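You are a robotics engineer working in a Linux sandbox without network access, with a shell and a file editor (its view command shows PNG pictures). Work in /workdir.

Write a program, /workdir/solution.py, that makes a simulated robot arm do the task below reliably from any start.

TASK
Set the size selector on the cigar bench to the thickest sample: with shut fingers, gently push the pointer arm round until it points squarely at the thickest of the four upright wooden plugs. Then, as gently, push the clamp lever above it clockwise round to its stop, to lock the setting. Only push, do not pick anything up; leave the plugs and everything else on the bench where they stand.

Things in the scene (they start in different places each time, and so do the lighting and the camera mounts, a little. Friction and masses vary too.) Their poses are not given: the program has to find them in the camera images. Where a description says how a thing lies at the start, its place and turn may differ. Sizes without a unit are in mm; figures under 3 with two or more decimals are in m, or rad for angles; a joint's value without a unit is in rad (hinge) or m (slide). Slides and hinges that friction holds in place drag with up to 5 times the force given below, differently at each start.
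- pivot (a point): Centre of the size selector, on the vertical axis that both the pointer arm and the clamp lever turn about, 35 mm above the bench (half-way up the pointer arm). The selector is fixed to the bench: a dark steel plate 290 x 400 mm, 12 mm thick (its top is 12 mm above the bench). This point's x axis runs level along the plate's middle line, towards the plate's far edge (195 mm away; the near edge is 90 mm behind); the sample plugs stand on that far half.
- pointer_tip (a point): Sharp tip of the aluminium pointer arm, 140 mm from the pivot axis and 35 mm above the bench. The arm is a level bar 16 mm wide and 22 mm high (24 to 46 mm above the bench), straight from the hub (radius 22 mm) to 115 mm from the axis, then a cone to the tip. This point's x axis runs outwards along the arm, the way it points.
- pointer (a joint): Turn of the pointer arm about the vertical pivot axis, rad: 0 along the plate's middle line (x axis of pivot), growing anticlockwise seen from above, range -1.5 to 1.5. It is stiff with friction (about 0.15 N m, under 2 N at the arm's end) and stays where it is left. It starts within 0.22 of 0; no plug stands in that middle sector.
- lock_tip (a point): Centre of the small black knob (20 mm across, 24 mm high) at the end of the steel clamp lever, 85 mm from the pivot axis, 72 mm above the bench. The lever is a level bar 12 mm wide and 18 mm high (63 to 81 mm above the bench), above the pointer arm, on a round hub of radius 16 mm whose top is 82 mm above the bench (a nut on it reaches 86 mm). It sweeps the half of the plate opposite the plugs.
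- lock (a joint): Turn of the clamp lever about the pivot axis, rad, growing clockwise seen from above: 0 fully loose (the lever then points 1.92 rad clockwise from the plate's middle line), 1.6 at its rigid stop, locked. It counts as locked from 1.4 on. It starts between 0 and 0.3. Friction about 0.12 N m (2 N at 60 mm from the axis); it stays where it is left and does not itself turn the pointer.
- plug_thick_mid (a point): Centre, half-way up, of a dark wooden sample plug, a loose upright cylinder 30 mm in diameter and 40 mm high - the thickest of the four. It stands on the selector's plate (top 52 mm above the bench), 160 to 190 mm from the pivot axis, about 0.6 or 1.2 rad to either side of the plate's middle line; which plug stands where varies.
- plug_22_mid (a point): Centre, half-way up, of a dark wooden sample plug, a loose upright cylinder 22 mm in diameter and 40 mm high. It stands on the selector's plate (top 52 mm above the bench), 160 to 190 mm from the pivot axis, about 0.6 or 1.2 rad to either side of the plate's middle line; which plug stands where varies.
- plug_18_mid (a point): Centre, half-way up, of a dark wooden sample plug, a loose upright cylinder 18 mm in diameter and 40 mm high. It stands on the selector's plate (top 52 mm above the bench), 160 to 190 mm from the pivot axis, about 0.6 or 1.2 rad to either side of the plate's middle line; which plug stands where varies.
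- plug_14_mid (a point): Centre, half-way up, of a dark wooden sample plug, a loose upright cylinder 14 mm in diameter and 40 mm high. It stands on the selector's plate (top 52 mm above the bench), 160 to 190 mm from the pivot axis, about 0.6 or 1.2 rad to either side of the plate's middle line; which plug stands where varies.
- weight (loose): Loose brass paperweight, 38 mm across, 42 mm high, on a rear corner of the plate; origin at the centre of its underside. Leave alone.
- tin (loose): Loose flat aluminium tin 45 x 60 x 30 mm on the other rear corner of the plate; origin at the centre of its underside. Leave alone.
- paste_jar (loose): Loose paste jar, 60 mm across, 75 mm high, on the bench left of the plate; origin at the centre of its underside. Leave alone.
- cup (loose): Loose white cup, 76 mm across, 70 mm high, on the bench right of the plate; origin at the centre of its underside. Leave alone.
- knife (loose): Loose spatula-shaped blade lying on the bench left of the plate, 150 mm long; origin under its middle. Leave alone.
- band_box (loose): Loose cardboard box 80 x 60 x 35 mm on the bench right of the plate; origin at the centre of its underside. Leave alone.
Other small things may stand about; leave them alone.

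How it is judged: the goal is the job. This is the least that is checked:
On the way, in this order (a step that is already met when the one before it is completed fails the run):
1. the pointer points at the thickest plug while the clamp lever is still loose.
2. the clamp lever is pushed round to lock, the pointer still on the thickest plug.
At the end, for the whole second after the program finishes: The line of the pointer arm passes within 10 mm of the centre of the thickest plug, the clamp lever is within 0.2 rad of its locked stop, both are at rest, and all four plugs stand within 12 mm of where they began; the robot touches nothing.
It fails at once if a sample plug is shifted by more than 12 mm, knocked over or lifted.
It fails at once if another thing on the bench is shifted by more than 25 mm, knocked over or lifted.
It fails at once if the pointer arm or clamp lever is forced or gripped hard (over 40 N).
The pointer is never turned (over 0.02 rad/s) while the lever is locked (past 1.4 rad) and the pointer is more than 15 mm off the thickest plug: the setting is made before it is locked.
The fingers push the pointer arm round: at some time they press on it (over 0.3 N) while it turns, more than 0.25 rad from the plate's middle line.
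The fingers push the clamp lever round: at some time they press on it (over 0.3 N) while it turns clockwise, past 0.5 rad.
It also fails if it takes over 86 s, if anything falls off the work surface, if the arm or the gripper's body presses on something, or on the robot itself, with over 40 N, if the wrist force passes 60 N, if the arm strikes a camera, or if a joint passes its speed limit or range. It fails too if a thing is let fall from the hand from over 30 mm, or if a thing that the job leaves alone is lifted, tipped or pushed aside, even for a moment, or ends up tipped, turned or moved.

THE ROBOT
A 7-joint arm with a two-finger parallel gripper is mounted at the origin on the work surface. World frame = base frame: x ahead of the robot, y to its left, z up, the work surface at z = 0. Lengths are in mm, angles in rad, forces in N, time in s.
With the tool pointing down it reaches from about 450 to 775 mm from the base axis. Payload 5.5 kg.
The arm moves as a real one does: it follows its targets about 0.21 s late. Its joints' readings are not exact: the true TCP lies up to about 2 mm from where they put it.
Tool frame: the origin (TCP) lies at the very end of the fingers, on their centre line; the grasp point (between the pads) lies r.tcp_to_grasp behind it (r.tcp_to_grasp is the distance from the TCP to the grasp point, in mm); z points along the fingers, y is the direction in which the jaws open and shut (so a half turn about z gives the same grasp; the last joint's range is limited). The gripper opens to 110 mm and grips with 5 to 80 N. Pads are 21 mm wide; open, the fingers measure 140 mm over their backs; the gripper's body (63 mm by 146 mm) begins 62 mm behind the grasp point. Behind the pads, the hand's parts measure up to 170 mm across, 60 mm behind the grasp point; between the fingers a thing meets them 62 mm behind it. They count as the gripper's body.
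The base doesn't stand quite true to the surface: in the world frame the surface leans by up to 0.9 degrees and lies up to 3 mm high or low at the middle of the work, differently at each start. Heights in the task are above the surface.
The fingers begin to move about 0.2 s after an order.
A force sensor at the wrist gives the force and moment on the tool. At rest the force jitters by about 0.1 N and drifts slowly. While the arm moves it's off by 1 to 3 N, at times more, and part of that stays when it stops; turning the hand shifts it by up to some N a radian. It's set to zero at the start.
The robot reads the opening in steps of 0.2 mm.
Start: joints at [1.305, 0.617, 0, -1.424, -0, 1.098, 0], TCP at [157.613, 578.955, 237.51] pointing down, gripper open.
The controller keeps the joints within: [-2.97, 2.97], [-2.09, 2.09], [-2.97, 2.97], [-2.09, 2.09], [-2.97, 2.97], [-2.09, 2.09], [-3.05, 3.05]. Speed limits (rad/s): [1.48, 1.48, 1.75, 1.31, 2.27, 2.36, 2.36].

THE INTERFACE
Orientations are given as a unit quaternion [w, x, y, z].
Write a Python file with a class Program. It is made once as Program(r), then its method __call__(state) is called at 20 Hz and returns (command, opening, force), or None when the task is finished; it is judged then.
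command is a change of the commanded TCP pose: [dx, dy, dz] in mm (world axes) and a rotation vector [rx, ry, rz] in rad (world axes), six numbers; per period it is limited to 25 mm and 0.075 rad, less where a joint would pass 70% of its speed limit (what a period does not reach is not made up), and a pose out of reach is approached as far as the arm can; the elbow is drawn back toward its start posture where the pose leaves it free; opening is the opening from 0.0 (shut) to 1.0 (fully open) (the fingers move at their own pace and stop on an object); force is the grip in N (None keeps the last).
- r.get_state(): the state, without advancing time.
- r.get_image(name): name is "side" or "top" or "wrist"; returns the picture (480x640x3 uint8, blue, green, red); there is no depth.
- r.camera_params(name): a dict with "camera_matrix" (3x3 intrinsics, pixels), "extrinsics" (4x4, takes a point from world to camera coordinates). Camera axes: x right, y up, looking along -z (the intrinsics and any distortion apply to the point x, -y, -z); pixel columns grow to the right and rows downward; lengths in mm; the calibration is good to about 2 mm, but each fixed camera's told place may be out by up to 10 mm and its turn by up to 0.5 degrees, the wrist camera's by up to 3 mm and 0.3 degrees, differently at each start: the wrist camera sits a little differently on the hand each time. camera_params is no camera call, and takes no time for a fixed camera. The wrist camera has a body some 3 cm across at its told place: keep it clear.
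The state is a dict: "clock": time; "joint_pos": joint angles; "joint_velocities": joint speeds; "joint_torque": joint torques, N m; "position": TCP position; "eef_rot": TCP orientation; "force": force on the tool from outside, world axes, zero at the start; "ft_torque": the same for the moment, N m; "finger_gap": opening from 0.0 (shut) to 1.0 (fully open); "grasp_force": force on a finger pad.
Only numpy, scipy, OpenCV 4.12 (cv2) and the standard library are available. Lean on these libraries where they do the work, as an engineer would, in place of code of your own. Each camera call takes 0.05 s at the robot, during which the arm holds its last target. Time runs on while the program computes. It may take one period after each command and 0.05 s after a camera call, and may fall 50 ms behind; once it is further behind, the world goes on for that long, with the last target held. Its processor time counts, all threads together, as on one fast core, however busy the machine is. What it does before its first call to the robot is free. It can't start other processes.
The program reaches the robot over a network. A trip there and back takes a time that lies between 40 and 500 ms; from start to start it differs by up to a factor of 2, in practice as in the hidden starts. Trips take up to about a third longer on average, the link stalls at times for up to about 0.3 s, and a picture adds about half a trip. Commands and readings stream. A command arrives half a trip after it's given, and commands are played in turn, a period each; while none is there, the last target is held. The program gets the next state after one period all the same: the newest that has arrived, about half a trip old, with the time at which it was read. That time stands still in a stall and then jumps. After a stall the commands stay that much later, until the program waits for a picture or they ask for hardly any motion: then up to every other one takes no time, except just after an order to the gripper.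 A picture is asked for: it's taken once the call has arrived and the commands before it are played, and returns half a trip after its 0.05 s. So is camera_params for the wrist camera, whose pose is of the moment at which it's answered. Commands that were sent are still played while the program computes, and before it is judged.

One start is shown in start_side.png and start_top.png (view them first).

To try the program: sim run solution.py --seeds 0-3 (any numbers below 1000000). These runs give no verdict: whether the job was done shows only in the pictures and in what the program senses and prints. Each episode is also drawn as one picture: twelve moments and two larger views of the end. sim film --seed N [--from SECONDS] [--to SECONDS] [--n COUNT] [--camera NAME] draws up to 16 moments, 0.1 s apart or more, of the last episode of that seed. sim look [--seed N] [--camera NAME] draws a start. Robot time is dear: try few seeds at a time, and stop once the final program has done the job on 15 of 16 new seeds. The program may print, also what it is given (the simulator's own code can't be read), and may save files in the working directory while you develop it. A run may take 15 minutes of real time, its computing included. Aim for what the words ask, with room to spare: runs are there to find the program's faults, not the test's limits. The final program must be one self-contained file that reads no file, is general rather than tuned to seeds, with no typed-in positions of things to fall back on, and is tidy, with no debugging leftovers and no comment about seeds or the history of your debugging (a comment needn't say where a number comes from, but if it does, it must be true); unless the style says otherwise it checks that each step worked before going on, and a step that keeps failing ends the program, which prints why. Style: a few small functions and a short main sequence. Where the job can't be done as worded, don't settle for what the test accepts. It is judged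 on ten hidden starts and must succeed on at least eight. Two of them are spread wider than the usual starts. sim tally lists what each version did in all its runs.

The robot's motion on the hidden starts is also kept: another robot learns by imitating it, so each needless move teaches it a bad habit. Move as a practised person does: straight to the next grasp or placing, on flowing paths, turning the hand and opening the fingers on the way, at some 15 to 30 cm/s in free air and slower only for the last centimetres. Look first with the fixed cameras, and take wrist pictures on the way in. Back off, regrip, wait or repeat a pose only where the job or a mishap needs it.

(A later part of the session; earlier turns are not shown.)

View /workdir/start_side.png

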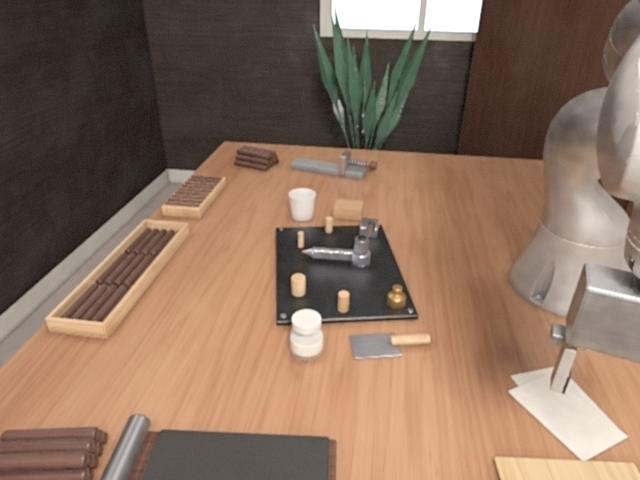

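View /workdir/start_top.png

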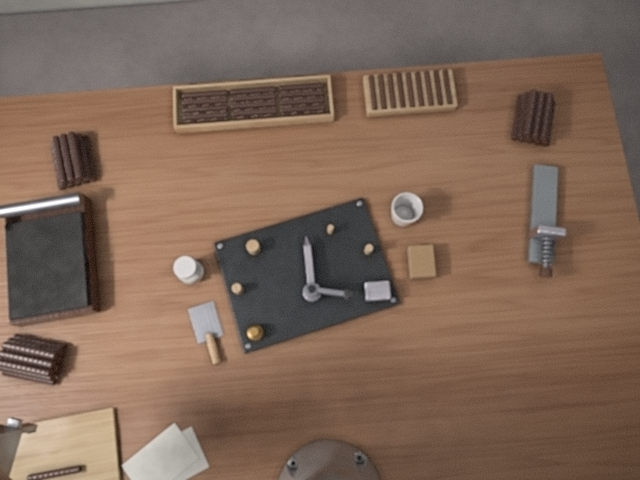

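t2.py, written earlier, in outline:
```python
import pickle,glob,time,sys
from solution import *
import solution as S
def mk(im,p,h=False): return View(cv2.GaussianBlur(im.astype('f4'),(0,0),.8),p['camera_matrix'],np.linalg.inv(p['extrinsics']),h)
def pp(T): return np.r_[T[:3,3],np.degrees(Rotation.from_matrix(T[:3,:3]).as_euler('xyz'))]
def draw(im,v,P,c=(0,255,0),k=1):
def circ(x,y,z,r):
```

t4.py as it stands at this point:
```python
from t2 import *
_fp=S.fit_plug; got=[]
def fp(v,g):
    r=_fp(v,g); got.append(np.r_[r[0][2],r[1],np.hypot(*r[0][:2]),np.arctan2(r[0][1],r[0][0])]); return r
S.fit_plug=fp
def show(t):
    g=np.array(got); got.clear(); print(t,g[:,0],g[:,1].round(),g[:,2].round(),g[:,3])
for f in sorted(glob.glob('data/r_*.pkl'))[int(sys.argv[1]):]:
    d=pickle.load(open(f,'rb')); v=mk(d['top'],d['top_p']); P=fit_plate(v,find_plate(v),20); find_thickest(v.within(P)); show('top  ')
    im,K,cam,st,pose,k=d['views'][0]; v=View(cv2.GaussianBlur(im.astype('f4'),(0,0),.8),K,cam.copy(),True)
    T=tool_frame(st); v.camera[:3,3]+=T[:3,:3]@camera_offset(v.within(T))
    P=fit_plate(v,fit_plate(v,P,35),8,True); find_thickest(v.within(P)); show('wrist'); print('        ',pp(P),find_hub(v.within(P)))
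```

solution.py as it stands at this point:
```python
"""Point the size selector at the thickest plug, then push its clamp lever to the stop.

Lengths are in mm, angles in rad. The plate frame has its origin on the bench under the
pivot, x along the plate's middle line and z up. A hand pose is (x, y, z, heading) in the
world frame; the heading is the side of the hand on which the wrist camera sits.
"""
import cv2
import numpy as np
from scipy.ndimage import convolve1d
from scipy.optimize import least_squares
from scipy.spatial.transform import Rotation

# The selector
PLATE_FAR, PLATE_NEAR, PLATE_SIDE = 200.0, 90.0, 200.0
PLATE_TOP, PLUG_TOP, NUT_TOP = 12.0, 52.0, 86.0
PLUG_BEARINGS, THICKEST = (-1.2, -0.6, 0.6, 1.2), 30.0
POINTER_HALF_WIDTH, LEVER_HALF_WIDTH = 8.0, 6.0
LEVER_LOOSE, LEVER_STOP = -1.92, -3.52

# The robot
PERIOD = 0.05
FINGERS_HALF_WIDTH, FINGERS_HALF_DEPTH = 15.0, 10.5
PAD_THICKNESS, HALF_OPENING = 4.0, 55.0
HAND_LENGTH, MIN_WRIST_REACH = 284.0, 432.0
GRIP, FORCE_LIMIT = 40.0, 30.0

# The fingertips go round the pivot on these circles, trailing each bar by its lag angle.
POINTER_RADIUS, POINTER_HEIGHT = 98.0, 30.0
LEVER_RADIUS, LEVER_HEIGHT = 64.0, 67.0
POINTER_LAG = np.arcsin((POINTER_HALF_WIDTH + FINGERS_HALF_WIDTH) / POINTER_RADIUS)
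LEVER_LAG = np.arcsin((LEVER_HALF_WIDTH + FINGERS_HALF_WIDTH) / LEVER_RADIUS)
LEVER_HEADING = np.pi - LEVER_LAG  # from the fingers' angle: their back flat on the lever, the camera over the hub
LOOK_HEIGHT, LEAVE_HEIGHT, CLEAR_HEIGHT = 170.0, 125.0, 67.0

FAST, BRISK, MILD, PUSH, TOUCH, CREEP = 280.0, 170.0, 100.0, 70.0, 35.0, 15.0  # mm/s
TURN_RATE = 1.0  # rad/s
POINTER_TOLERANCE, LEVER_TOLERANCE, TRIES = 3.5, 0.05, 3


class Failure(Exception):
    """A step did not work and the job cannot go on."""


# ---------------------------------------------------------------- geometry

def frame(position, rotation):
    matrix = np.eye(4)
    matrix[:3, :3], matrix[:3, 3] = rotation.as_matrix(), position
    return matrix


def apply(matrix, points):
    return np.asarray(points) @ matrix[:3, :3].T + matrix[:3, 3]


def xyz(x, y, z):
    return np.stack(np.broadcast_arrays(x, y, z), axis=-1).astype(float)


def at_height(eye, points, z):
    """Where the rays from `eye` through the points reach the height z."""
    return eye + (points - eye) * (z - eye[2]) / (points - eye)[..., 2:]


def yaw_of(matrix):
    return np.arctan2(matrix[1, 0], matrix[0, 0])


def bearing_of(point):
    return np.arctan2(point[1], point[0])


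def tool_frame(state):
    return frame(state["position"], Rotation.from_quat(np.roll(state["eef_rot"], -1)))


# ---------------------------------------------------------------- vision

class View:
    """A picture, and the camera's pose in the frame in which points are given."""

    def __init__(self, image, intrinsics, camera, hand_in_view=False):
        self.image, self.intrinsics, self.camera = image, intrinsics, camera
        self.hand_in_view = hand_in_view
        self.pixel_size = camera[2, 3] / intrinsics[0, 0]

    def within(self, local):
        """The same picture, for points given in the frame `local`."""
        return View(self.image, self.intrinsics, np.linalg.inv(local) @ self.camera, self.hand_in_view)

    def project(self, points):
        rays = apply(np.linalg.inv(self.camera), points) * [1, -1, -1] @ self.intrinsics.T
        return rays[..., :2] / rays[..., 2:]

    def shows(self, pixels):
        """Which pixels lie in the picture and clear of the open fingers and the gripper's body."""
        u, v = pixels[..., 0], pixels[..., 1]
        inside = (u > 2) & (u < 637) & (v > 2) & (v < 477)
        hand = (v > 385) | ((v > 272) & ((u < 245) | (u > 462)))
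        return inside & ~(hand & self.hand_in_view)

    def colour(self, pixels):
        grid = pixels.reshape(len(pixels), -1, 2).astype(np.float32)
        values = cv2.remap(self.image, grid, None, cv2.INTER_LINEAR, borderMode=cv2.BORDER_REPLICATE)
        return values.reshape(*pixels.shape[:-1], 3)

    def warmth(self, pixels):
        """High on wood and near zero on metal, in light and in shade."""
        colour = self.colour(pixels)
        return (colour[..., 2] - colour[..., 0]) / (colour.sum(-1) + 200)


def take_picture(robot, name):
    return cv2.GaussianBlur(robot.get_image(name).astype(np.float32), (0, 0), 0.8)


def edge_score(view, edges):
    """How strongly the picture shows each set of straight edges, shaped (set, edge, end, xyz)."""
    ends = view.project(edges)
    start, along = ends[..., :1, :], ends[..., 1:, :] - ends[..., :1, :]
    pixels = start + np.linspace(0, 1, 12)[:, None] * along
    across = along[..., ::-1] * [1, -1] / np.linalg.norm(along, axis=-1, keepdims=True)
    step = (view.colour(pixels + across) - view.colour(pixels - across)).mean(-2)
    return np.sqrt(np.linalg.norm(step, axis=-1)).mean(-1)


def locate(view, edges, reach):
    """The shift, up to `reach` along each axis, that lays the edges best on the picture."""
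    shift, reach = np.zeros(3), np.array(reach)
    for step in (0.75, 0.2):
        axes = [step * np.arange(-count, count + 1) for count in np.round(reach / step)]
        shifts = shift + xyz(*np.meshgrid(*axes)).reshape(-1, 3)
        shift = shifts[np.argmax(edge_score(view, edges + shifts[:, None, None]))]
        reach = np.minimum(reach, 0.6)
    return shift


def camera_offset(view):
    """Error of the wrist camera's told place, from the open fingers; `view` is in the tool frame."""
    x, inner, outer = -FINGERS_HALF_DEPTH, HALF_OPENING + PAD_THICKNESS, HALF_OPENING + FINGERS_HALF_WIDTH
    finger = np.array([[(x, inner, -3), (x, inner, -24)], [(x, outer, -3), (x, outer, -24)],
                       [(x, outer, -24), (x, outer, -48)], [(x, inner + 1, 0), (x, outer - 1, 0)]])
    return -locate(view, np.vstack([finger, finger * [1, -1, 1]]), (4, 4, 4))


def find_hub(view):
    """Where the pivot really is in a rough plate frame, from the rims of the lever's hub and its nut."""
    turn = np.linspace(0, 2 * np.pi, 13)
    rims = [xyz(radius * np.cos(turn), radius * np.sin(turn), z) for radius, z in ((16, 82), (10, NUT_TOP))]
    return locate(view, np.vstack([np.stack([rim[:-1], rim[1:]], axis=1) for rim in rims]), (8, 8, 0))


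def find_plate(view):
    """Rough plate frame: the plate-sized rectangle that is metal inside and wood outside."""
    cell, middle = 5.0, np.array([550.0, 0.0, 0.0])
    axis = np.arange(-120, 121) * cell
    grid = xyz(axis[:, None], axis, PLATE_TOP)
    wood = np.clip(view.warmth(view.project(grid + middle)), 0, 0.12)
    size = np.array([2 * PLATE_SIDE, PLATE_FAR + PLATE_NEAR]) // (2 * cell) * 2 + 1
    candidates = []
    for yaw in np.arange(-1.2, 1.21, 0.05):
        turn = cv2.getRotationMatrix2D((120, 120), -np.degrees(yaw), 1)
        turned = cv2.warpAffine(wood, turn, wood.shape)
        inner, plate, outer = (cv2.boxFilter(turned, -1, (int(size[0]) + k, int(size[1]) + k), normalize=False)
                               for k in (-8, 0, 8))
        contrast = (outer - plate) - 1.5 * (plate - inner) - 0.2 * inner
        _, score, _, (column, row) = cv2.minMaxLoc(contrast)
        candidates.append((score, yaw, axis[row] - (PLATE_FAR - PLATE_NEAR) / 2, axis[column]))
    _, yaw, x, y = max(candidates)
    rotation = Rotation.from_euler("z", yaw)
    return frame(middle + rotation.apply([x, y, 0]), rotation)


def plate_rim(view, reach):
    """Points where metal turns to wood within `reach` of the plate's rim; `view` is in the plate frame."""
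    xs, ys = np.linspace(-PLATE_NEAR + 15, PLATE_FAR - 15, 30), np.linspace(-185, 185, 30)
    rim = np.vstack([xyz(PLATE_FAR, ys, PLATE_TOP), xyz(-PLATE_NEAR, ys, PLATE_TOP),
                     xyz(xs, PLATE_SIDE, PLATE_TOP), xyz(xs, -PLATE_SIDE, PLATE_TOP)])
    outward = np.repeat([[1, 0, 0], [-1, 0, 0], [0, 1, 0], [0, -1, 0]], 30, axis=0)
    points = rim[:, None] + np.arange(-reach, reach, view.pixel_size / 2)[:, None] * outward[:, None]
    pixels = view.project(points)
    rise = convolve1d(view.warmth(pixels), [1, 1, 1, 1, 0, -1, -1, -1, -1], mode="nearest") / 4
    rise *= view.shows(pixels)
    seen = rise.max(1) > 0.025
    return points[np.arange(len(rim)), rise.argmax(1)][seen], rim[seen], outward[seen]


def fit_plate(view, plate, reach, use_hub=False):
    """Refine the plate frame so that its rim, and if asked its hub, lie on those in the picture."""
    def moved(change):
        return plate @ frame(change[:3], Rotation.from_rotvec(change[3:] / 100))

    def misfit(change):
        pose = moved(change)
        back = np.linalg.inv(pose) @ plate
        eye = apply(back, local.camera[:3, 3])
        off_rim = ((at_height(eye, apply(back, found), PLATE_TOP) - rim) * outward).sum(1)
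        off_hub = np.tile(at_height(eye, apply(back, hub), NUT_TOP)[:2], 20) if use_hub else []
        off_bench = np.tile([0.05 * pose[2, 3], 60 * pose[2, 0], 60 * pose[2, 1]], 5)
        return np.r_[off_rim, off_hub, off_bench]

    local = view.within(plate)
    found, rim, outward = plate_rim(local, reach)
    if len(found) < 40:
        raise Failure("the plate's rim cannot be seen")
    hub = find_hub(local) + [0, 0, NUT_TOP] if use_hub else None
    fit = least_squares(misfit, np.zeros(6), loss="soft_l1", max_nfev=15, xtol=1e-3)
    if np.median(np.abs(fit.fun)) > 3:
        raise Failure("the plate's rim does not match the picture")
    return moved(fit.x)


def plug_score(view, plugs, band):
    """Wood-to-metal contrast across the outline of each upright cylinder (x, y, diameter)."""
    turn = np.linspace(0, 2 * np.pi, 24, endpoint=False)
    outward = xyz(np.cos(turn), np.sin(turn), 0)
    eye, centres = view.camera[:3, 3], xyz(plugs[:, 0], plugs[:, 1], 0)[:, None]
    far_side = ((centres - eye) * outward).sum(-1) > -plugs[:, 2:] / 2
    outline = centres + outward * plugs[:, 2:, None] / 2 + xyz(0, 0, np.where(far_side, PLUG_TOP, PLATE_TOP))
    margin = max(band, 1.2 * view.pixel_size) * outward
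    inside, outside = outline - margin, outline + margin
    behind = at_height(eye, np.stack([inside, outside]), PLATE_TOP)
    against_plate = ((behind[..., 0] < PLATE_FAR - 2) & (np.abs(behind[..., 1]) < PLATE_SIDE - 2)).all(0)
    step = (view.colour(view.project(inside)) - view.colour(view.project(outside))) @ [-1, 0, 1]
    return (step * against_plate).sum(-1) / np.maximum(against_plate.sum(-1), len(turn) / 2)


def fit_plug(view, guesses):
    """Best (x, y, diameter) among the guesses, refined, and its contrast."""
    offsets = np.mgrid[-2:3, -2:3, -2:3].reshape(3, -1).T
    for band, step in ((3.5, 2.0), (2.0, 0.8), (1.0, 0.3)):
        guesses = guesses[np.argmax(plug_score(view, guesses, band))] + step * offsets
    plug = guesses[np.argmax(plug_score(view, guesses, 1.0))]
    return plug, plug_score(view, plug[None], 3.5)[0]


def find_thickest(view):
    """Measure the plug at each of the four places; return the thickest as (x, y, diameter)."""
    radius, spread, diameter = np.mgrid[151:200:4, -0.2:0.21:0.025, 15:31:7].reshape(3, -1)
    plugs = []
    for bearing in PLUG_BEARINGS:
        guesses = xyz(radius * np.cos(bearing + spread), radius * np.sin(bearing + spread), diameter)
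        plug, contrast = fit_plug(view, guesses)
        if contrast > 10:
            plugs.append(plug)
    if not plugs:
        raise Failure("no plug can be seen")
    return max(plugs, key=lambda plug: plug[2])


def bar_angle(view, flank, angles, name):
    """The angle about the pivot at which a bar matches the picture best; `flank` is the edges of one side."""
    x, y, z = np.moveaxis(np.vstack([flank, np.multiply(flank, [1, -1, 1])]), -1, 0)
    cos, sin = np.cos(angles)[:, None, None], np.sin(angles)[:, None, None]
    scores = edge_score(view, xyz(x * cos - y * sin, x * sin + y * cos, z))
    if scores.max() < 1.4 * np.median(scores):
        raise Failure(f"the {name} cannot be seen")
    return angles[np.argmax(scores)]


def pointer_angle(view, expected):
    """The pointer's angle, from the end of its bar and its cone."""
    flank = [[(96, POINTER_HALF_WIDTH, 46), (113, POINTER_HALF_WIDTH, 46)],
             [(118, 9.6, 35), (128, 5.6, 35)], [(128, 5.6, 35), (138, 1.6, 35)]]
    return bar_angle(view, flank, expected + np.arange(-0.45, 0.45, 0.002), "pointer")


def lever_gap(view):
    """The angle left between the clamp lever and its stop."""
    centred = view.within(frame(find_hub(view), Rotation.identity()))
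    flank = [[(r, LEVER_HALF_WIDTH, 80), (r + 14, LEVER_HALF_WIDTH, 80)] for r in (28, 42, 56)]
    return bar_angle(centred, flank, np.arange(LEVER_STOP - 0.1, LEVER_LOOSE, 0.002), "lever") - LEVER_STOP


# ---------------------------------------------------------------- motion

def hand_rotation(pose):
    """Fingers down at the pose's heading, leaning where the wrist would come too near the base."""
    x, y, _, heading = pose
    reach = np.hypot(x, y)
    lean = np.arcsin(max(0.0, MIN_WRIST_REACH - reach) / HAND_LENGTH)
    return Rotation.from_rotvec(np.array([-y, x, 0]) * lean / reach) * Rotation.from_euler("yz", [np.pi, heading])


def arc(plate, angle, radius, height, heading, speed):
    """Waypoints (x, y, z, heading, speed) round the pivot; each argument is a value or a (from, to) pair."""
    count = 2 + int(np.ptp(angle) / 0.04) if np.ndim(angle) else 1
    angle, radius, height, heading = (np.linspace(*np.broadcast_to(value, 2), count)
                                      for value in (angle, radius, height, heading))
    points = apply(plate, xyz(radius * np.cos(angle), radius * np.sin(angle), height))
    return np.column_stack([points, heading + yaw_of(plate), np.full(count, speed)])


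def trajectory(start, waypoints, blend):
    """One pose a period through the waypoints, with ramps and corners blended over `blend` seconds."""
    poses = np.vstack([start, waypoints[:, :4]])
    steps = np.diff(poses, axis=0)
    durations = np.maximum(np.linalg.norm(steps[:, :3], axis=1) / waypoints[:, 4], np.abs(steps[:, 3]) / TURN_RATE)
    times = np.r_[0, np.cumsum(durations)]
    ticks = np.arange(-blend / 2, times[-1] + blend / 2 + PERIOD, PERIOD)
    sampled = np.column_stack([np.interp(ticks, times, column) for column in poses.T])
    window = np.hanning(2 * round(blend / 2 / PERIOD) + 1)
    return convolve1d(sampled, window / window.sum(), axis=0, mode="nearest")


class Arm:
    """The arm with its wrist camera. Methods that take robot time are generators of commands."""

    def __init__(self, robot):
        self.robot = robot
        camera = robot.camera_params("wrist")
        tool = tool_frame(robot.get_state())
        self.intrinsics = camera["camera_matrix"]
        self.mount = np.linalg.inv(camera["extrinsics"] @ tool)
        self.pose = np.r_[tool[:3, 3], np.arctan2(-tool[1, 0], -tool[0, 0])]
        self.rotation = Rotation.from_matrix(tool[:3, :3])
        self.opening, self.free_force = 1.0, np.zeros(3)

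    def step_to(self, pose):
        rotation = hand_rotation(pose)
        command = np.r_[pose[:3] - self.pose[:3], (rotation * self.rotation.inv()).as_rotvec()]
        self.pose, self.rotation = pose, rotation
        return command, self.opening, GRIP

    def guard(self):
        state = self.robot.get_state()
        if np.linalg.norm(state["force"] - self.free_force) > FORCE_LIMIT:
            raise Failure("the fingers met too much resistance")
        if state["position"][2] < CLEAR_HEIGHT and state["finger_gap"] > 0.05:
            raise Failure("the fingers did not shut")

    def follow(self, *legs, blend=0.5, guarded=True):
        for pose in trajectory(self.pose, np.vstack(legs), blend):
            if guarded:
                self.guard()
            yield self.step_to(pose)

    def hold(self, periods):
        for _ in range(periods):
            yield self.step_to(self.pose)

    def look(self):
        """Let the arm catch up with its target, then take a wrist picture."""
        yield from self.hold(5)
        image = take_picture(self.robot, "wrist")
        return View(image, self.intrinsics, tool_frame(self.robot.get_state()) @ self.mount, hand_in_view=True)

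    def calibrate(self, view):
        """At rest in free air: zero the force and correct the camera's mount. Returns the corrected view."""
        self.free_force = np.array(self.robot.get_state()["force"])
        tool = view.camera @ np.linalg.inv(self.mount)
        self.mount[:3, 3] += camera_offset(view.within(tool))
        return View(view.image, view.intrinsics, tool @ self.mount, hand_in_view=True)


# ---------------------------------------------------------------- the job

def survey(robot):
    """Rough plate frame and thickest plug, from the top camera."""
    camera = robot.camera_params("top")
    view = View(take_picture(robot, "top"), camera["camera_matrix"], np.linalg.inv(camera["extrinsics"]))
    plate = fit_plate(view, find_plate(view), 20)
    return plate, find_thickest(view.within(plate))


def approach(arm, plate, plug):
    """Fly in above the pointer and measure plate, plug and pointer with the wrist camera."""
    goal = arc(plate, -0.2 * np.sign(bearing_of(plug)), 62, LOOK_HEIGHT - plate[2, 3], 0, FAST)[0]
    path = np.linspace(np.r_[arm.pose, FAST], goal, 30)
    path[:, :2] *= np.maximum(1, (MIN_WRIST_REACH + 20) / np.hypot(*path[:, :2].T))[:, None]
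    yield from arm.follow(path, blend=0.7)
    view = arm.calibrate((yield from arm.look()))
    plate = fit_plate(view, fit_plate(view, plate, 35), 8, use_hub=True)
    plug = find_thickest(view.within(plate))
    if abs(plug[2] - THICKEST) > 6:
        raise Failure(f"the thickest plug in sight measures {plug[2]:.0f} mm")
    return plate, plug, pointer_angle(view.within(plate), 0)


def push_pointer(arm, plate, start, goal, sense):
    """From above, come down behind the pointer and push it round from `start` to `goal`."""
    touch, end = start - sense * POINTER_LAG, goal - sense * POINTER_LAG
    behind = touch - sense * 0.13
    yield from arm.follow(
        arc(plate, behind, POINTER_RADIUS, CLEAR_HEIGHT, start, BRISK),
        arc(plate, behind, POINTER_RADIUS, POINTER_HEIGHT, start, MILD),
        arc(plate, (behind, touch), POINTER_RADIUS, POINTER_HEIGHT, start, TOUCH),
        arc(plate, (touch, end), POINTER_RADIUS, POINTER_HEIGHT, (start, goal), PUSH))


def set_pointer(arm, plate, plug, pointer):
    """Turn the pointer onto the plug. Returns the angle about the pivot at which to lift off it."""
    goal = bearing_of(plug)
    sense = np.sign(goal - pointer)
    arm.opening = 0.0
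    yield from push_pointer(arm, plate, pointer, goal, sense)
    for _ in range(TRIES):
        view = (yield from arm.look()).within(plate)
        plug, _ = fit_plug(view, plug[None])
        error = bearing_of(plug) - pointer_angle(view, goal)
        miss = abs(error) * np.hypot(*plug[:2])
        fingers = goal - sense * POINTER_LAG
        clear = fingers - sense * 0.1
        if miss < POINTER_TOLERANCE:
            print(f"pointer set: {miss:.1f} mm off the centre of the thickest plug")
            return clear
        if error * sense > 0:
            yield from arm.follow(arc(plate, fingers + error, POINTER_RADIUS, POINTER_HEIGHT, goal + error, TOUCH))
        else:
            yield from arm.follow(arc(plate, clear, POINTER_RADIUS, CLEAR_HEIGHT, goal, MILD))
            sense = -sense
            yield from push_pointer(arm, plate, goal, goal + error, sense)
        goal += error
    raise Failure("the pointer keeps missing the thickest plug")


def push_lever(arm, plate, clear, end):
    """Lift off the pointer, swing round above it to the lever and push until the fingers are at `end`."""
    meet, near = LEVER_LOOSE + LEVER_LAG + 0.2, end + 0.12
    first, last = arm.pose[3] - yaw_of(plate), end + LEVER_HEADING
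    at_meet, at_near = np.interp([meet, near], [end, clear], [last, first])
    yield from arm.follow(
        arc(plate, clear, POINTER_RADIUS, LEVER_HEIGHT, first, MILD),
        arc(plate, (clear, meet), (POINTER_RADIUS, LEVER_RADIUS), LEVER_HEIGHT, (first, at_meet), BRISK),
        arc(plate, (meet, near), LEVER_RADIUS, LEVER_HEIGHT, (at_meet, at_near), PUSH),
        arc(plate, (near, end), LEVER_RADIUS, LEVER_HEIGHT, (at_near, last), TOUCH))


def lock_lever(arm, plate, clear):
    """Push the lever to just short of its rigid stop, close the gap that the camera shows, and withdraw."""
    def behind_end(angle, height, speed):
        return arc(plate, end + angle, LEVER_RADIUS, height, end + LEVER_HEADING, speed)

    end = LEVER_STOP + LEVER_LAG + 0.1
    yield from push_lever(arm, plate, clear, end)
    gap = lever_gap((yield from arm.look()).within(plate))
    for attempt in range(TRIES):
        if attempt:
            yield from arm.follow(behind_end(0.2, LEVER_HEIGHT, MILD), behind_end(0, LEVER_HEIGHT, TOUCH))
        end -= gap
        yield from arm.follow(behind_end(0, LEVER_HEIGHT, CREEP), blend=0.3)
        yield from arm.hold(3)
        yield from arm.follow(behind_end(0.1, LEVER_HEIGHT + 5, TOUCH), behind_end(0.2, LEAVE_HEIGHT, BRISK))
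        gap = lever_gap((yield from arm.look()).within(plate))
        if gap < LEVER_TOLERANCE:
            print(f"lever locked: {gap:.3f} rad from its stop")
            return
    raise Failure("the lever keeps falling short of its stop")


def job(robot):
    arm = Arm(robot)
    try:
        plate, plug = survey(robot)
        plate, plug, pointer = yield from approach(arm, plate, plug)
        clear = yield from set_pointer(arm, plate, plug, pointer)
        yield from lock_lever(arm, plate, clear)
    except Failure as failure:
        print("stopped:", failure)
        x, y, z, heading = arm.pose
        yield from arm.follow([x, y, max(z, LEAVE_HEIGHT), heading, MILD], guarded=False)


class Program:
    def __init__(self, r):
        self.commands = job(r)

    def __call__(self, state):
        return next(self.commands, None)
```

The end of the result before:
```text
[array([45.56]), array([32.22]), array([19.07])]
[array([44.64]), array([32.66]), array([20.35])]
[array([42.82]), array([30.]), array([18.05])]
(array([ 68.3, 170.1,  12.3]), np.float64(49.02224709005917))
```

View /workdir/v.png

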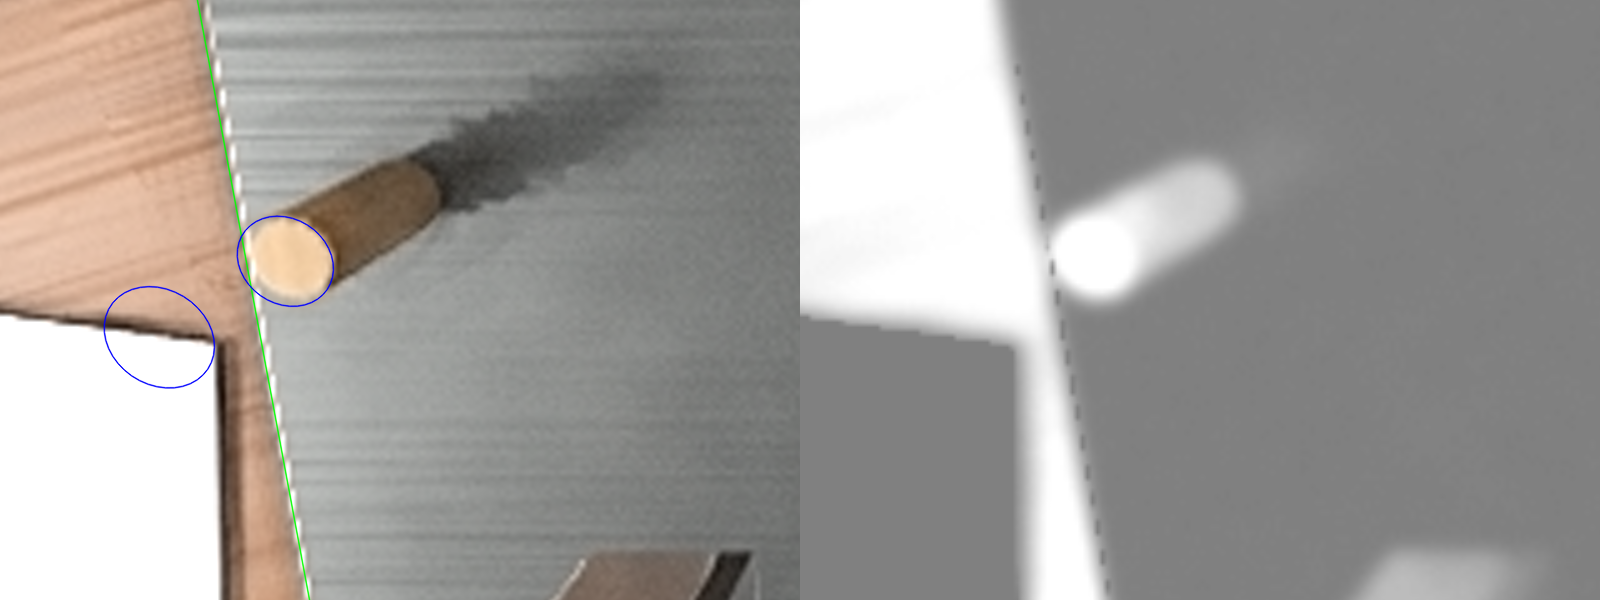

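```bash
cd /workdir; python3 - <<'E'
s=open('solution.py').read()
a=s.index('def fit_plug'); b=s.index('def bar_angle')
s=s[:a]+'''def fit_plug(view, plug):
    """Refine a plug's (x, y, diameter), which may be some millimetres out."""
    offsets = np.mgrid[-2:3, -2:3, -2:3].reshape(3, -1).T
    for band, step in ((3.5, 2.5), (2.0, 1.2), (1.0, 0.6), (1.0, 0.25)):
        guesses = plug + step * offsets
        plug = guesses[np.argmax(plug_score(view, guesses, band))]
    return plug


def find_plugs(view):
    """The (x, y, diameter) of the plug near each of the four bearings, from high above."""
    radius, spread, diameter = np.mgrid[151:200:4, -0.2:0.21:0.025, 15:31:7].reshape(3, -1)
    plugs = []
    for bearing in PLUG_BEARINGS:
        guesses = xyz(radius * np.cos(bearing + spread), radius * np.sin(bearing + spread), diameter)
        plugs.append(fit_plug(view, guesses[np.argmax(plug_score(view, guesses, 3.5))]))
    return plugs


def thickest(plugs):
    return max(plugs, key=lambda plug: plug[2])


'''+s[b:]
s=s.replace('Rough plate frame and thickest plug, from','Rough plate frame and plugs, from').replace("return plate, find_thickest(view.within(plate))","return plate, find_plugs(view.within(plate))")
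s=s.replace("def approach(arm, plate, plug):","def approach(arm, plate, plugs):").replace("measure plate, plug and pointer with","measure plate, thickest plug and pointer with")
s=s.replace("    goal = arc(plate, -0.2 * np.sign(bearing_of(plug)), 62,","    side = np.sign(bearing_of(thickest(plugs)))\n    goal = arc(plate, -0.2 * side, 62,")
s=s.replace("    plug = find_thickest(view.within(plate))\n","    view = view.within(plate)\n    plug = thickest([fit_plug(view, plug) for plug in plugs])\n").replace("pointer_angle(view.within(plate), 0)","pointer_angle(view, 0)")
s=s.replace("plug, _ = fit_plug(view, plug[None])","plug = fit_plug(view, plug)")
s=s.replace("plate, plug = survey(robot)","plate, plugs = survey(robot)").replace("yield from approach(arm, plate, plug)","yield from approach(arm, plate, plugs)")
s=s.replace('''    path = np.linspace(np.r_[arm.pose, FAST], goal, 30)
''','''    path = np.linspace(np.r_[arm.pose, FAST], goal, 30)  # straight, but bowed out where it passes near the base
''')
open('solution.py','w').write(s)
E
cat > t4.py <<'E'
from t2 import *
for f in sorted(glob.glob('data/r_*.pkl'))[-10:]:
    d=pickle.load(open(f,'rb')); v=mk(d['top'],d['top_p']); P=fit_plate(v,find_plate(v),20); a=np.array(find_plugs(v.within(P)))
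    im,K,cam,st,pose,k=d['views'][0]; v=View(cv2.GaussianBlur(im.astype('f4'),(0,0),.8),K,cam.copy(),True)
    T=tool_frame(st); v.camera[:3,3]+=T[:3,:3]@camera_offset(v.within(T))
    P2=fit_plate(v,fit_plate(v,P,35),8,True); b=np.array([fit_plug(v.within(P2),p) for p in a]); print(a[:,2],b[:,2],np.linalg.norm((a-b)[:,:2],axis=1),(P2-P)[:3,3])
    # robustness: worse top estimate, dim and tinted light
    rng=np.random.default_rng(0); w=0
    for i in range(6):
        v2=View(v.image*rng.uniform(.5,1.2)*np.float32([rng.uniform(.88,1.12),1,rng.uniform(.88,1.12)]),K,v.camera,True)
        Q=P2.copy(); Q[:3,3]+=rng.uniform(-22,22,3); Q=Q@frame([0,0,0],Rotation.from_rotvec(rng.uniform(-.025,.025,3)))
        Q=fit_plate(v2,fit_plate(v2,Q,35),8,True); w=max(w,np.abs((Q-P2)[:2,3]).max())
    v=mk(d['top'],d['top_p']); e=0
    for i in range(6):
        v2=View((v.image*rng.uniform(.5,1.4)*np.float32([rng.uniform(.88,1.12),1,rng.uniform(.88,1.12)])).clip(0,255),v.intrinsics,v.camera)
        Q=fit_plate(v2,find_plate(v2),20); e=max(e,np.abs(thickest(find_plugs(v2.within(Q)))-thickest(a))[:2].max(),np.abs((Q-P)[:2,3]).max())
    print('      worst',round(w,1),round(e,1))
E
python3 t4.py; cat solution.py; awk 'length>120' solution.py
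```

```text
[13.1 28.4 19.5 16.1] [12.3  29.   20.1  17.05] [1.04 0.6  1.68 1.23] [-0.36  8.29 -5.19]
      worst 0.2 3.1
[16.3  20.45 28.4  13.1 ] [16.9  21.55 29.   11.9 ] [1.27 2.19 3.51 3.04] [-2.25  2.86 10.71]
      worst 0.2 1.1
[21.5  29.25 14.4  16.4 ] [20.65 28.9  13.1  16.4 ] [0.85 0.8  2.08 2.65] [-1.75  4.24  8.97]
      worst 0.2 3.0
[28.4 13.6 20.1 15.2] [27.6  12.55 21.3  16.05] [1.59 2.02 4.5  2.67] [ 3.13 -0.9  21.96]
      worst 0.3 3.3
[15.95 20.   10.95 26.75] [16.65 21.2  12.75 29.85] [4.75 4.64 4.95 3.54] [-3.5   0.63 18.39]
      worst 0.2 3.1
[12.5 18.9 28.3 14.3] [12.05 21.15 28.3  16.35] [1.04 2.35 2.51 1.35] [-0.41  7.33  0.35]
      worst 0.2 2.6
[14.3  19.5  28.15 15.6 ] [12.65 21.05 28.4  16.45] [1.66 2.55 2.12 2.25] [-2.32  5.47 14.55]
"""Point the size selector at the thickest plug, then push its clamp lever to the stop.

Lengths are in mm, angles in rad. The plate frame has its origin on the bench under the
pivot, x along the plate's middle line and z up. A hand pose is (x, y, z, heading) in the
world frame; the heading is the side of the hand on which the wrist camera sits.
"""
import cv2
import numpy as np
from scipy.ndimage import convolve1d
from scipy.optimize import least_squares
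from scipy.spatial.transform import Rotation

# The selector
PLATE_FAR, PLATE_NEAR, PLATE_SIDE = 200.0, 90.0, 200.0
PLATE_TOP, PLUG_TOP, NUT_TOP = 12.0, 52.0, 86.0
PLUG_BEARINGS, THICKEST = (-1.2, -0.6, 0.6, 1.2), 30.0
POINTER_HALF_WIDTH, LEVER_HALF_WIDTH = 8.0, 6.0
LEVER_LOOSE, LEVER_STOP = -1.92, -3.52

# The robot
PERIOD = 0.05
FINGERS_HALF_WIDTH, FINGERS_HALF_DEPTH = 15.0, 10.5
PAD_THICKNESS, HALF_OPENING = 4.0, 55.0
HAND_LENGTH, MIN_WRIST_REACH = 284.0, 432.0
GRIP, FORCE_LIMIT = 40.0, 30.0

# The fingertips go round the pivot on these circles, trailing each bar by its lag angle.
POINTER_RADIUS, POINTER_HEIGHT = 98.0, 30.0
LEVER_RADIUS, LEVER_HEIGHT = 64.0, 67.0
POINTER_LAG = np.arcsin((POINTER_HALF_WIDTH + FINGERS_HALF_WIDTH) / POINTER_RADIUS)
LEVER_LAG = np.arcsin((LEVER_HALF_WIDTH + FINGERS_HALF_WIDTH) / LEVER_RADIUS)
LEVER_HEADING = np.pi - LEVER_LAG  # from the fingers' angle: their back flat on the lever, the camera over the hub
LOOK_HEIGHT, LEAVE_HEIGHT, CLEAR_HEIGHT = 170.0, 125.0, 67.0

FAST, BRISK, MILD, PUSH, TOUCH, CREEP = 280.0, 170.0, 100.0, 70.0, 35.0, 15.0  # mm/s
TURN_RATE = 1.0  # rad/s
POINTER_TOLERANCE, LEVER_TOLERANCE, TRIES = 3.5, 0.05, 3


class Failure(Exception):
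    """A step did not work and the job cannot go on."""


# ---------------------------------------------------------------- geometry

def frame(position, rotation):
    matrix = np.eye(4)
    matrix[:3, :3], matrix[:3, 3] = rotation.as_matrix(), position
    return matrix


def apply(matrix, points):
    return np.asarray(points) @ matrix[:3, :3].T + matrix[:3, 3]


def xyz(x, y, z):
    return np.stack(np.broadcast_arrays(x, y, z), axis=-1).astype(float)


def at_height(eye, points, z):
    """Where the rays from `eye` through the points reach the height z."""
    return eye + (points - eye) * (z - eye[2]) / (points - eye)[..., 2:]


def yaw_of(matrix):
    return np.arctan2(matrix[1, 0], matrix[0, 0])


def bearing_of(point):
    return np.arctan2(point[1], point[0])


def tool_frame(state):
    return frame(state["position"], Rotation.from_quat(np.roll(state["eef_rot"], -1)))


# ---------------------------------------------------------------- vision

class View:
    """A picture, and the camera's pose in the frame in which points are given."""

    def __init__(self, image, intrinsics, camera, hand_in_view=False):
        self.image, self.intrinsics, self.camera = image, intrinsics, camera
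        self.hand_in_view = hand_in_view
        self.pixel_size = camera[2, 3] / intrinsics[0, 0]

    def within(self, local):
        """The same picture, for points given in the frame `local`."""
        return View(self.image, self.intrinsics, np.linalg.inv(local) @ self.camera, self.hand_in_view)

    def project(self, points):
        rays = apply(np.linalg.inv(self.camera), points) * [1, -1, -1] @ self.intrinsics.T
        return rays[..., :2] / rays[..., 2:]

    def shows(self, pixels):
        """Which pixels lie in the picture and clear of the open fingers and the gripper's body."""
        u, v = pixels[..., 0], pixels[..., 1]
        inside = (u > 2) & (u < 637) & (v > 2) & (v < 477)
        hand = (v > 385) | ((v > 272) & ((u < 245) | (u > 462)))
        return inside & ~(hand & self.hand_in_view)

    def colour(self, pixels):
        grid = pixels.reshape(len(pixels), -1, 2).astype(np.float32)
        values = cv2.remap(self.image, grid, None, cv2.INTER_LINEAR, borderMode=cv2.BORDER_REPLICATE)
        return values.reshape(*pixels.shape[:-1], 3)

    def warmth(self, pixels):
        """High on wood and near zero on metal, in light and in shade."""
        colour = self.colour(pixels)
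        return (colour[..., 2] - colour[..., 0]) / (colour.sum(-1) + 200)


def take_picture(robot, name):
    return cv2.GaussianBlur(robot.get_image(name).astype(np.float32), (0, 0), 0.8)


def edge_score(view, edges):
    """How strongly the picture shows each set of straight edges, shaped (set, edge, end, xyz)."""
    ends = view.project(edges)
    start, along = ends[..., :1, :], ends[..., 1:, :] - ends[..., :1, :]
    pixels = start + np.linspace(0, 1, 12)[:, None] * along
    across = along[..., ::-1] * [1, -1] / np.linalg.norm(along, axis=-1, keepdims=True)
    step = (view.colour(pixels + across) - view.colour(pixels - across)).mean(-2)
    return np.sqrt(np.linalg.norm(step, axis=-1)).mean(-1)


def locate(view, edges, reach):
    """The shift, up to `reach` along each axis, that lays the edges best on the picture."""
    shift, reach = np.zeros(3), np.array(reach)
    for step in (0.75, 0.2):
        axes = [step * np.arange(-count, count + 1) for count in np.round(reach / step)]
        shifts = shift + xyz(*np.meshgrid(*axes)).reshape(-1, 3)
        shift = shifts[np.argmax(edge_score(view, edges + shifts[:, None, None]))]
        reach = np.minimum(reach, 0.6)
    return shift


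def camera_offset(view):
    """Error of the wrist camera's told place, from the open fingers; `view` is in the tool frame."""
    x, inner, outer = -FINGERS_HALF_DEPTH, HALF_OPENING + PAD_THICKNESS, HALF_OPENING + FINGERS_HALF_WIDTH
    finger = np.array([[(x, inner, -3), (x, inner, -24)], [(x, outer, -3), (x, outer, -24)],
                       [(x, outer, -24), (x, outer, -48)], [(x, inner + 1, 0), (x, outer - 1, 0)]])
    return -locate(view, np.vstack([finger, finger * [1, -1, 1]]), (4, 4, 4))


def find_hub(view):
    """Where the pivot really is in a rough plate frame, from the rims of the lever's hub and its nut."""
    turn = np.linspace(0, 2 * np.pi, 13)
    rims = [xyz(radius * np.cos(turn), radius * np.sin(turn), z) for radius, z in ((16, 82), (10, NUT_TOP))]
    return locate(view, np.vstack([np.stack([rim[:-1], rim[1:]], axis=1) for rim in rims]), (8, 8, 0))


def find_plate(view):
    """Rough plate frame: the plate-sized rectangle that is metal inside and wood outside."""
    cell, middle = 5.0, np.array([550.0, 0.0, 0.0])
    axis = np.arange(-120, 121) * cell
    grid = xyz(axis[:, None], axis, PLATE_TOP)
    wood = np.clip(view.warmth(view.project(grid + middle)), 0, 0.12)
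    size = np.array([2 * PLATE_SIDE, PLATE_FAR + PLATE_NEAR]) // (2 * cell) * 2 + 1
    candidates = []
    for yaw in np.arange(-1.2, 1.21, 0.05):
        turn = cv2.getRotationMatrix2D((120, 120), -np.degrees(yaw), 1)
        turned = cv2.warpAffine(wood, turn, wood.shape)
        inner, plate, outer = (cv2.boxFilter(turned, -1, (int(size[0]) + k, int(size[1]) + k), normalize=False)
                               for k in (-8, 0, 8))
        contrast = (outer - plate) - 1.5 * (plate - inner) - 0.2 * inner
        _, score, _, (column, row) = cv2.minMaxLoc(contrast)
        candidates.append((score, yaw, axis[row] - (PLATE_FAR - PLATE_NEAR) / 2, axis[column]))
    _, yaw, x, y = max(candidates)
    rotation = Rotation.from_euler("z", yaw)
    return frame(middle + rotation.apply([x, y, 0]), rotation)


def plate_rim(view, reach):
    """Points where metal turns to wood within `reach` of the plate's rim; `view` is in the plate frame."""
    xs, ys = np.linspace(-PLATE_NEAR + 15, PLATE_FAR - 15, 30), np.linspace(-185, 185, 30)
    rim = np.vstack([xyz(PLATE_FAR, ys, PLATE_TOP), xyz(-PLATE_NEAR, ys, PLATE_TOP),
                     xyz(xs, PLATE_SIDE, PLATE_TOP), xyz(xs, -PLATE_SIDE, PLATE_TOP)])
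    outward = np.repeat([[1, 0, 0], [-1, 0, 0], [0, 1, 0], [0, -1, 0]], 30, axis=0)
    points = rim[:, None] + np.arange(-reach, reach, view.pixel_size / 2)[:, None] * outward[:, None]
    pixels = view.project(points)
    rise = convolve1d(view.warmth(pixels), [1, 1, 1, 1, 0, -1, -1, -1, -1], mode="nearest") / 4
    rise *= view.shows(pixels)
    seen = rise.max(1) > 0.025
    return points[np.arange(len(rim)), rise.argmax(1)][seen], rim[seen], outward[seen]


def fit_plate(view, plate, reach, use_hub=False):
    """Refine the plate frame so that its rim, and if asked its hub, lie on those in the picture."""
    def moved(change):
        return plate @ frame(change[:3], Rotation.from_rotvec(change[3:] / 100))

    def misfit(change):
        pose = moved(change)
        back = np.linalg.inv(pose) @ plate
        eye = apply(back, local.camera[:3, 3])
        off_rim = ((at_height(eye, apply(back, found), PLATE_TOP) - rim) * outward).sum(1)
        off_hub = np.tile(at_height(eye, apply(back, hub), NUT_TOP)[:2], 20) if use_hub else []
        off_bench = np.tile([0.05 * pose[2, 3], 60 * pose[2, 0], 60 * pose[2, 1]], 5)
        return np.r_[off_rim, off_hub, off_bench]

    local = view.within(plate)
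    found, rim, outward = plate_rim(local, reach)
    if len(found) < 40:
        raise Failure("the plate's rim cannot be seen")
    hub = find_hub(local) + [0, 0, NUT_TOP] if use_hub else None
    fit = least_squares(misfit, np.zeros(6), loss="soft_l1", max_nfev=15, xtol=1e-3)
    if np.median(np.abs(fit.fun)) > 3:
        raise Failure("the plate's rim does not match the picture")
    return moved(fit.x)


def plug_score(view, plugs, band):
    """Wood-to-metal contrast across the outline of each upright cylinder (x, y, diameter)."""
    turn = np.linspace(0, 2 * np.pi, 24, endpoint=False)
    outward = xyz(np.cos(turn), np.sin(turn), 0)
    eye, centres = view.camera[:3, 3], xyz(plugs[:, 0], plugs[:, 1], 0)[:, None]
    far_side = ((centres - eye) * outward).sum(-1) > -plugs[:, 2:] / 2
    outline = centres + outward * plugs[:, 2:, None] / 2 + xyz(0, 0, np.where(far_side, PLUG_TOP, PLATE_TOP))
    margin = max(band, 1.2 * view.pixel_size) * outward
    inside, outside = outline - margin, outline + margin
    behind = at_height(eye, np.stack([inside, outside]), PLATE_TOP)
    against_plate = ((behind[..., 0] < PLATE_FAR - 2) & (np.abs(behind[..., 1]) < PLATE_SIDE - 2)).all(0)
    step = (view.colour(view.project(inside)) - view.colour(view.project(outside))) @ [-1, 0, 1]
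    return (step * against_plate).sum(-1) / np.maximum(against_plate.sum(-1), len(turn) / 2)


def fit_plug(view, plug):
    """Refine a plug's (x, y, diameter), which may be some millimetres out."""
    offsets = np.mgrid[-2:3, -2:3, -2:3].reshape(3, -1).T
    for band, step in ((3.5, 2.5), (2.0, 1.2), (1.0, 0.6), (1.0, 0.25)):
        guesses = plug + step * offsets
        plug = guesses[np.argmax(plug_score(view, guesses, band))]
    return plug


def find_plugs(view):
    """The (x, y, diameter) of the plug near each of the four bearings, from high above."""
    radius, spread, diameter = np.mgrid[151:200:4, -0.2:0.21:0.025, 15:31:7].reshape(3, -1)
    plugs = []
    for bearing in PLUG_BEARINGS:
        guesses = xyz(radius * np.cos(bearing + spread), radius * np.sin(bearing + spread), diameter)
        plugs.append(fit_plug(view, guesses[np.argmax(plug_score(view, guesses, 3.5))]))
    return plugs


def thickest(plugs):
    return max(plugs, key=lambda plug: plug[2])


def bar_angle(view, flank, angles, name):
    """The angle about the pivot at which a bar matches the picture best; `flank` is the edges of one side."""
    x, y, z = np.moveaxis(np.vstack([flank, np.multiply(flank, [1, -1, 1])]), -1, 0)
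    cos, sin = np.cos(angles)[:, None, None], np.sin(angles)[:, None, None]
    scores = edge_score(view, xyz(x * cos - y * sin, x * sin + y * cos, z))
    if scores.max() < 1.4 * np.median(scores):
        raise Failure(f"the {name} cannot be seen")
    return angles[np.argmax(scores)]


def pointer_angle(view, expected):
    """The pointer's angle, from the end of its bar and its cone."""
    flank = [[(96, POINTER_HALF_WIDTH, 46), (113, POINTER_HALF_WIDTH, 46)],
             [(118, 9.6, 35), (128, 5.6, 35)], [(128, 5.6, 35), (138, 1.6, 35)]]
    return bar_angle(view, flank, expected + np.arange(-0.45, 0.45, 0.002), "pointer")


def lever_gap(view):
    """The angle left between the clamp lever and its stop."""
    centred = view.within(frame(find_hub(view), Rotation.identity()))
    flank = [[(r, LEVER_HALF_WIDTH, 80), (r + 14, LEVER_HALF_WIDTH, 80)] for r in (28, 42, 56)]
    return bar_angle(centred, flank, np.arange(LEVER_STOP - 0.1, LEVER_LOOSE, 0.002), "lever") - LEVER_STOP


# ---------------------------------------------------------------- motion

def hand_rotation(pose):
    """Fingers down at the pose's heading, leaning where the wrist would come too near the base."""
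    x, y, _, heading = pose
    reach = np.hypot(x, y)
    lean = np.arcsin(max(0.0, MIN_WRIST_REACH - reach) / HAND_LENGTH)
    return Rotation.from_rotvec(np.array([-y, x, 0]) * lean / reach) * Rotation.from_euler("yz", [np.pi, heading])


def arc(plate, angle, radius, height, heading, speed):
    """Waypoints (x, y, z, heading, speed) round the pivot; each argument is a value or a (from, to) pair."""
    count = 2 + int(np.ptp(angle) / 0.04) if np.ndim(angle) else 1
    angle, radius, height, heading = (np.linspace(*np.broadcast_to(value, 2), count)
                                      for value in (angle, radius, height, heading))
    points = apply(plate, xyz(radius * np.cos(angle), radius * np.sin(angle), height))
    return np.column_stack([points, heading + yaw_of(plate), np.full(count, speed)])


def trajectory(start, waypoints, blend):
    """One pose a period through the waypoints, with ramps and corners blended over `blend` seconds."""
    poses = np.vstack([start, waypoints[:, :4]])
    steps = np.diff(poses, axis=0)
    durations = np.maximum(np.linalg.norm(steps[:, :3], axis=1) / waypoints[:, 4], np.abs(steps[:, 3]) / TURN_RATE)
    times = np.r_[0, np.cumsum(durations)]
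    ticks = np.arange(-blend / 2, times[-1] + blend / 2 + PERIOD, PERIOD)
    sampled = np.column_stack([np.interp(ticks, times, column) for column in poses.T])
    window = np.hanning(2 * round(blend / 2 / PERIOD) + 1)
    return convolve1d(sampled, window / window.sum(), axis=0, mode="nearest")


class Arm:
    """The arm with its wrist camera. Methods that take robot time are generators of commands."""

    def __init__(self, robot):
        self.robot = robot
        camera = robot.camera_params("wrist")
        tool = tool_frame(robot.get_state())
        self.intrinsics = camera["camera_matrix"]
        self.mount = np.linalg.inv(camera["extrinsics"] @ tool)
        self.pose = np.r_[tool[:3, 3], np.arctan2(-tool[1, 0], -tool[0, 0])]
        self.rotation = Rotation.from_matrix(tool[:3, :3])
        self.opening, self.free_force = 1.0, np.zeros(3)

    def step_to(self, pose):
        rotation = hand_rotation(pose)
        command = np.r_[pose[:3] - self.pose[:3], (rotation * self.rotation.inv()).as_rotvec()]
        self.pose, self.rotation = pose, rotation
        return command, self.opening, GRIP

    def guard(self):
        state = self.robot.get_state()
        if np.linalg.norm(state["force"] - self.free_force) > FORCE_LIMIT:
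            raise Failure("the fingers met too much resistance")
        if state["position"][2] < CLEAR_HEIGHT and state["finger_gap"] > 0.05:
            raise Failure("the fingers did not shut")

    def follow(self, *legs, blend=0.5, guarded=True):
        for pose in trajectory(self.pose, np.vstack(legs), blend):
            if guarded:
                self.guard()
            yield self.step_to(pose)

    def hold(self, periods):
        for _ in range(periods):
            yield self.step_to(self.pose)

    def look(self):
        """Let the arm catch up with its target, then take a wrist picture."""
        yield from self.hold(5)
        image = take_picture(self.robot, "wrist")
        return View(image, self.intrinsics, tool_frame(self.robot.get_state()) @ self.mount, hand_in_view=True)

    def calibrate(self, view):
        """At rest in free air: zero the force and correct the camera's mount. Returns the corrected view."""
        self.free_force = np.array(self.robot.get_state()["force"])
        tool = view.camera @ np.linalg.inv(self.mount)
        self.mount[:3, 3] += camera_offset(view.within(tool))
        return View(view.image, view.intrinsics, tool @ self.mount, hand_in_view=True)


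# ---------------------------------------------------------------- the job

def survey(robot):
    """Rough plate frame and plugs, from the top camera."""
    camera = robot.camera_params("top")
    view = View(take_picture(robot, "top"), camera["camera_matrix"], np.linalg.inv(camera["extrinsics"]))
    plate = fit_plate(view, find_plate(view), 20)
    return plate, find_plugs(view.within(plate))


def approach(arm, plate, plugs):
    """Fly in above the pointer and measure plate, thickest plug and pointer with the wrist camera."""
    side = np.sign(bearing_of(thickest(plugs)))
    goal = arc(plate, -0.2 * side, 62, LOOK_HEIGHT - plate[2, 3], 0, FAST)[0]
    path = np.linspace(np.r_[arm.pose, FAST], goal, 30)  # straight, but bowed out where it passes near the base
    path[:, :2] *= np.maximum(1, (MIN_WRIST_REACH + 20) / np.hypot(*path[:, :2].T))[:, None]
    yield from arm.follow(path, blend=0.7)
    view = arm.calibrate((yield from arm.look()))
    plate = fit_plate(view, fit_plate(view, plate, 35), 8, use_hub=True)
    view = view.within(plate)
    plug = thickest([fit_plug(view, plug) for plug in plugs])
    if abs(plug[2] - THICKEST) > 6:
        raise Failure(f"the thickest plug in sight measures {plug[2]:.0f} mm")
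    return plate, plug, pointer_angle(view, 0)


def push_pointer(arm, plate, start, goal, sense):
    """From above, come down behind the pointer and push it round from `start` to `goal`."""
    touch, end = start - sense * POINTER_LAG, goal - sense * POINTER_LAG
    behind = touch - sense * 0.13
    yield from arm.follow(
        arc(plate, behind, POINTER_RADIUS, CLEAR_HEIGHT, start, BRISK),
        arc(plate, behind, POINTER_RADIUS, POINTER_HEIGHT, start, MILD),
        arc(plate, (behind, touch), POINTER_RADIUS, POINTER_HEIGHT, start, TOUCH),
        arc(plate, (touch, end), POINTER_RADIUS, POINTER_HEIGHT, (start, goal), PUSH))


def set_pointer(arm, plate, plug, pointer):
    """Turn the pointer onto the plug. Returns the angle about the pivot at which to lift off it."""
    goal = bearing_of(plug)
    sense = np.sign(goal - pointer)
    arm.opening = 0.0
    yield from push_pointer(arm, plate, pointer, goal, sense)
    for _ in range(TRIES):
        view = (yield from arm.look()).within(plate)
        plug = fit_plug(view, plug)
        error = bearing_of(plug) - pointer_angle(view, goal)
        miss = abs(error) * np.hypot(*plug[:2])
        fingers = goal - sense * POINTER_LAG
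        clear = fingers - sense * 0.1
        if miss < POINTER_TOLERANCE:
            print(f"pointer set: {miss:.1f} mm off the centre of the thickest plug")
            return clear
        if error * sense > 0:
            yield from arm.follow(arc(plate, fingers + error, POINTER_RADIUS, POINTER_HEIGHT, goal + error, TOUCH))
        else:
            yield from arm.follow(arc(plate, clear, POINTER_RADIUS, CLEAR_HEIGHT, goal, MILD))
            sense = -sense
            yield from push_pointer(arm, plate, goal, goal + error, sense)
        goal += error
    raise Failure("the pointer keeps missing the thickest plug")


def push_lever(arm, plate, clear, end):
    """Lift off the pointer, swing round above it to the lever and push until the fingers are at `end`."""
    meet, near = LEVER_LOOSE + LEVER_LAG + 0.2, end + 0.12
    first, last = arm.pose[3] - yaw_of(plate), end + LEVER_HEADING
    at_meet, at_near = np.interp([meet, near], [end, clear], [last, first])
    yield from arm.follow(
        arc(plate, clear, POINTER_RADIUS, LEVER_HEIGHT, first, MILD),
        arc(plate, (clear, meet), (POINTER_RADIUS, LEVER_RADIUS), LEVER_HEIGHT, (first, at_meet), BRISK),
        arc(plate, (meet, near), LEVER_RADIUS, LEVER_HEIGHT, (at_meet, at_near), PUSH),
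        arc(plate, (near, end), LEVER_RADIUS, LEVER_HEIGHT, (at_near, last), TOUCH))


def lock_lever(arm, plate, clear):
    """Push the lever to just short of its rigid stop, close the gap that the camera shows, and withdraw."""
    def behind_end(angle, height, speed):
        return arc(plate, end + angle, LEVER_RADIUS, height, end + LEVER_HEADING, speed)

    end = LEVER_STOP + LEVER_LAG + 0.1
    yield from push_lever(arm, plate, clear, end)
    gap = lever_gap((yield from arm.look()).within(plate))
    for attempt in range(TRIES):
        if attempt:
            yield from arm.follow(behind_end(0.2, LEVER_HEIGHT, MILD), behind_end(0, LEVER_HEIGHT, TOUCH))
        end -= gap
        yield from arm.follow(behind_end(0, LEVER_HEIGHT, CREEP), blend=0.3)
        yield from arm.hold(3)
        yield from arm.follow(behind_end(0.1, LEVER_HEIGHT + 5, TOUCH), behind_end(0.2, LEAVE_HEIGHT, BRISK))
        gap = lever_gap((yield from arm.look()).within(plate))
        if gap < LEVER_TOLERANCE:
            print(f"lever locked: {gap:.3f} rad from its stop")
            return
    raise Failure("the lever keeps falling short of its stop")


def job(robot):
    arm = Arm(robot)
    try:
        plate, plugs = survey(robot)
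        plate, plug, pointer = yield from approach(arm, plate, plugs)
        clear = yield from set_pointer(arm, plate, plug, pointer)
        yield from lock_lever(arm, plate, clear)
    except Failure as failure:
        print("stopped:", failure)
        x, y, z, heading = arm.pose
        yield from arm.follow([x, y, max(z, LEAVE_HEIGHT), heading, MILD], guarded=False)


class Program:
    def __init__(self, r):
        self.commands = job(r)

    def __call__(self, state):
        return next(self.commands, None)
Traceback (most recent call last):
  File "/workdir/t4.py", line 16, in <module>
    Q=fit_plate(v2,find_plate(v2),20); e=max(e,np.abs(thickest(find_plugs(v2.within(Q)))-thickest(a))[:2].max(),np.abs((Q-P)[:2,3]).max())
  File "/workdir/solution.py", line 205, in fit_plate
    raise Failure("the plate's rim cannot be seen")
solution.Failure: the plate's rim cannot be seen
```

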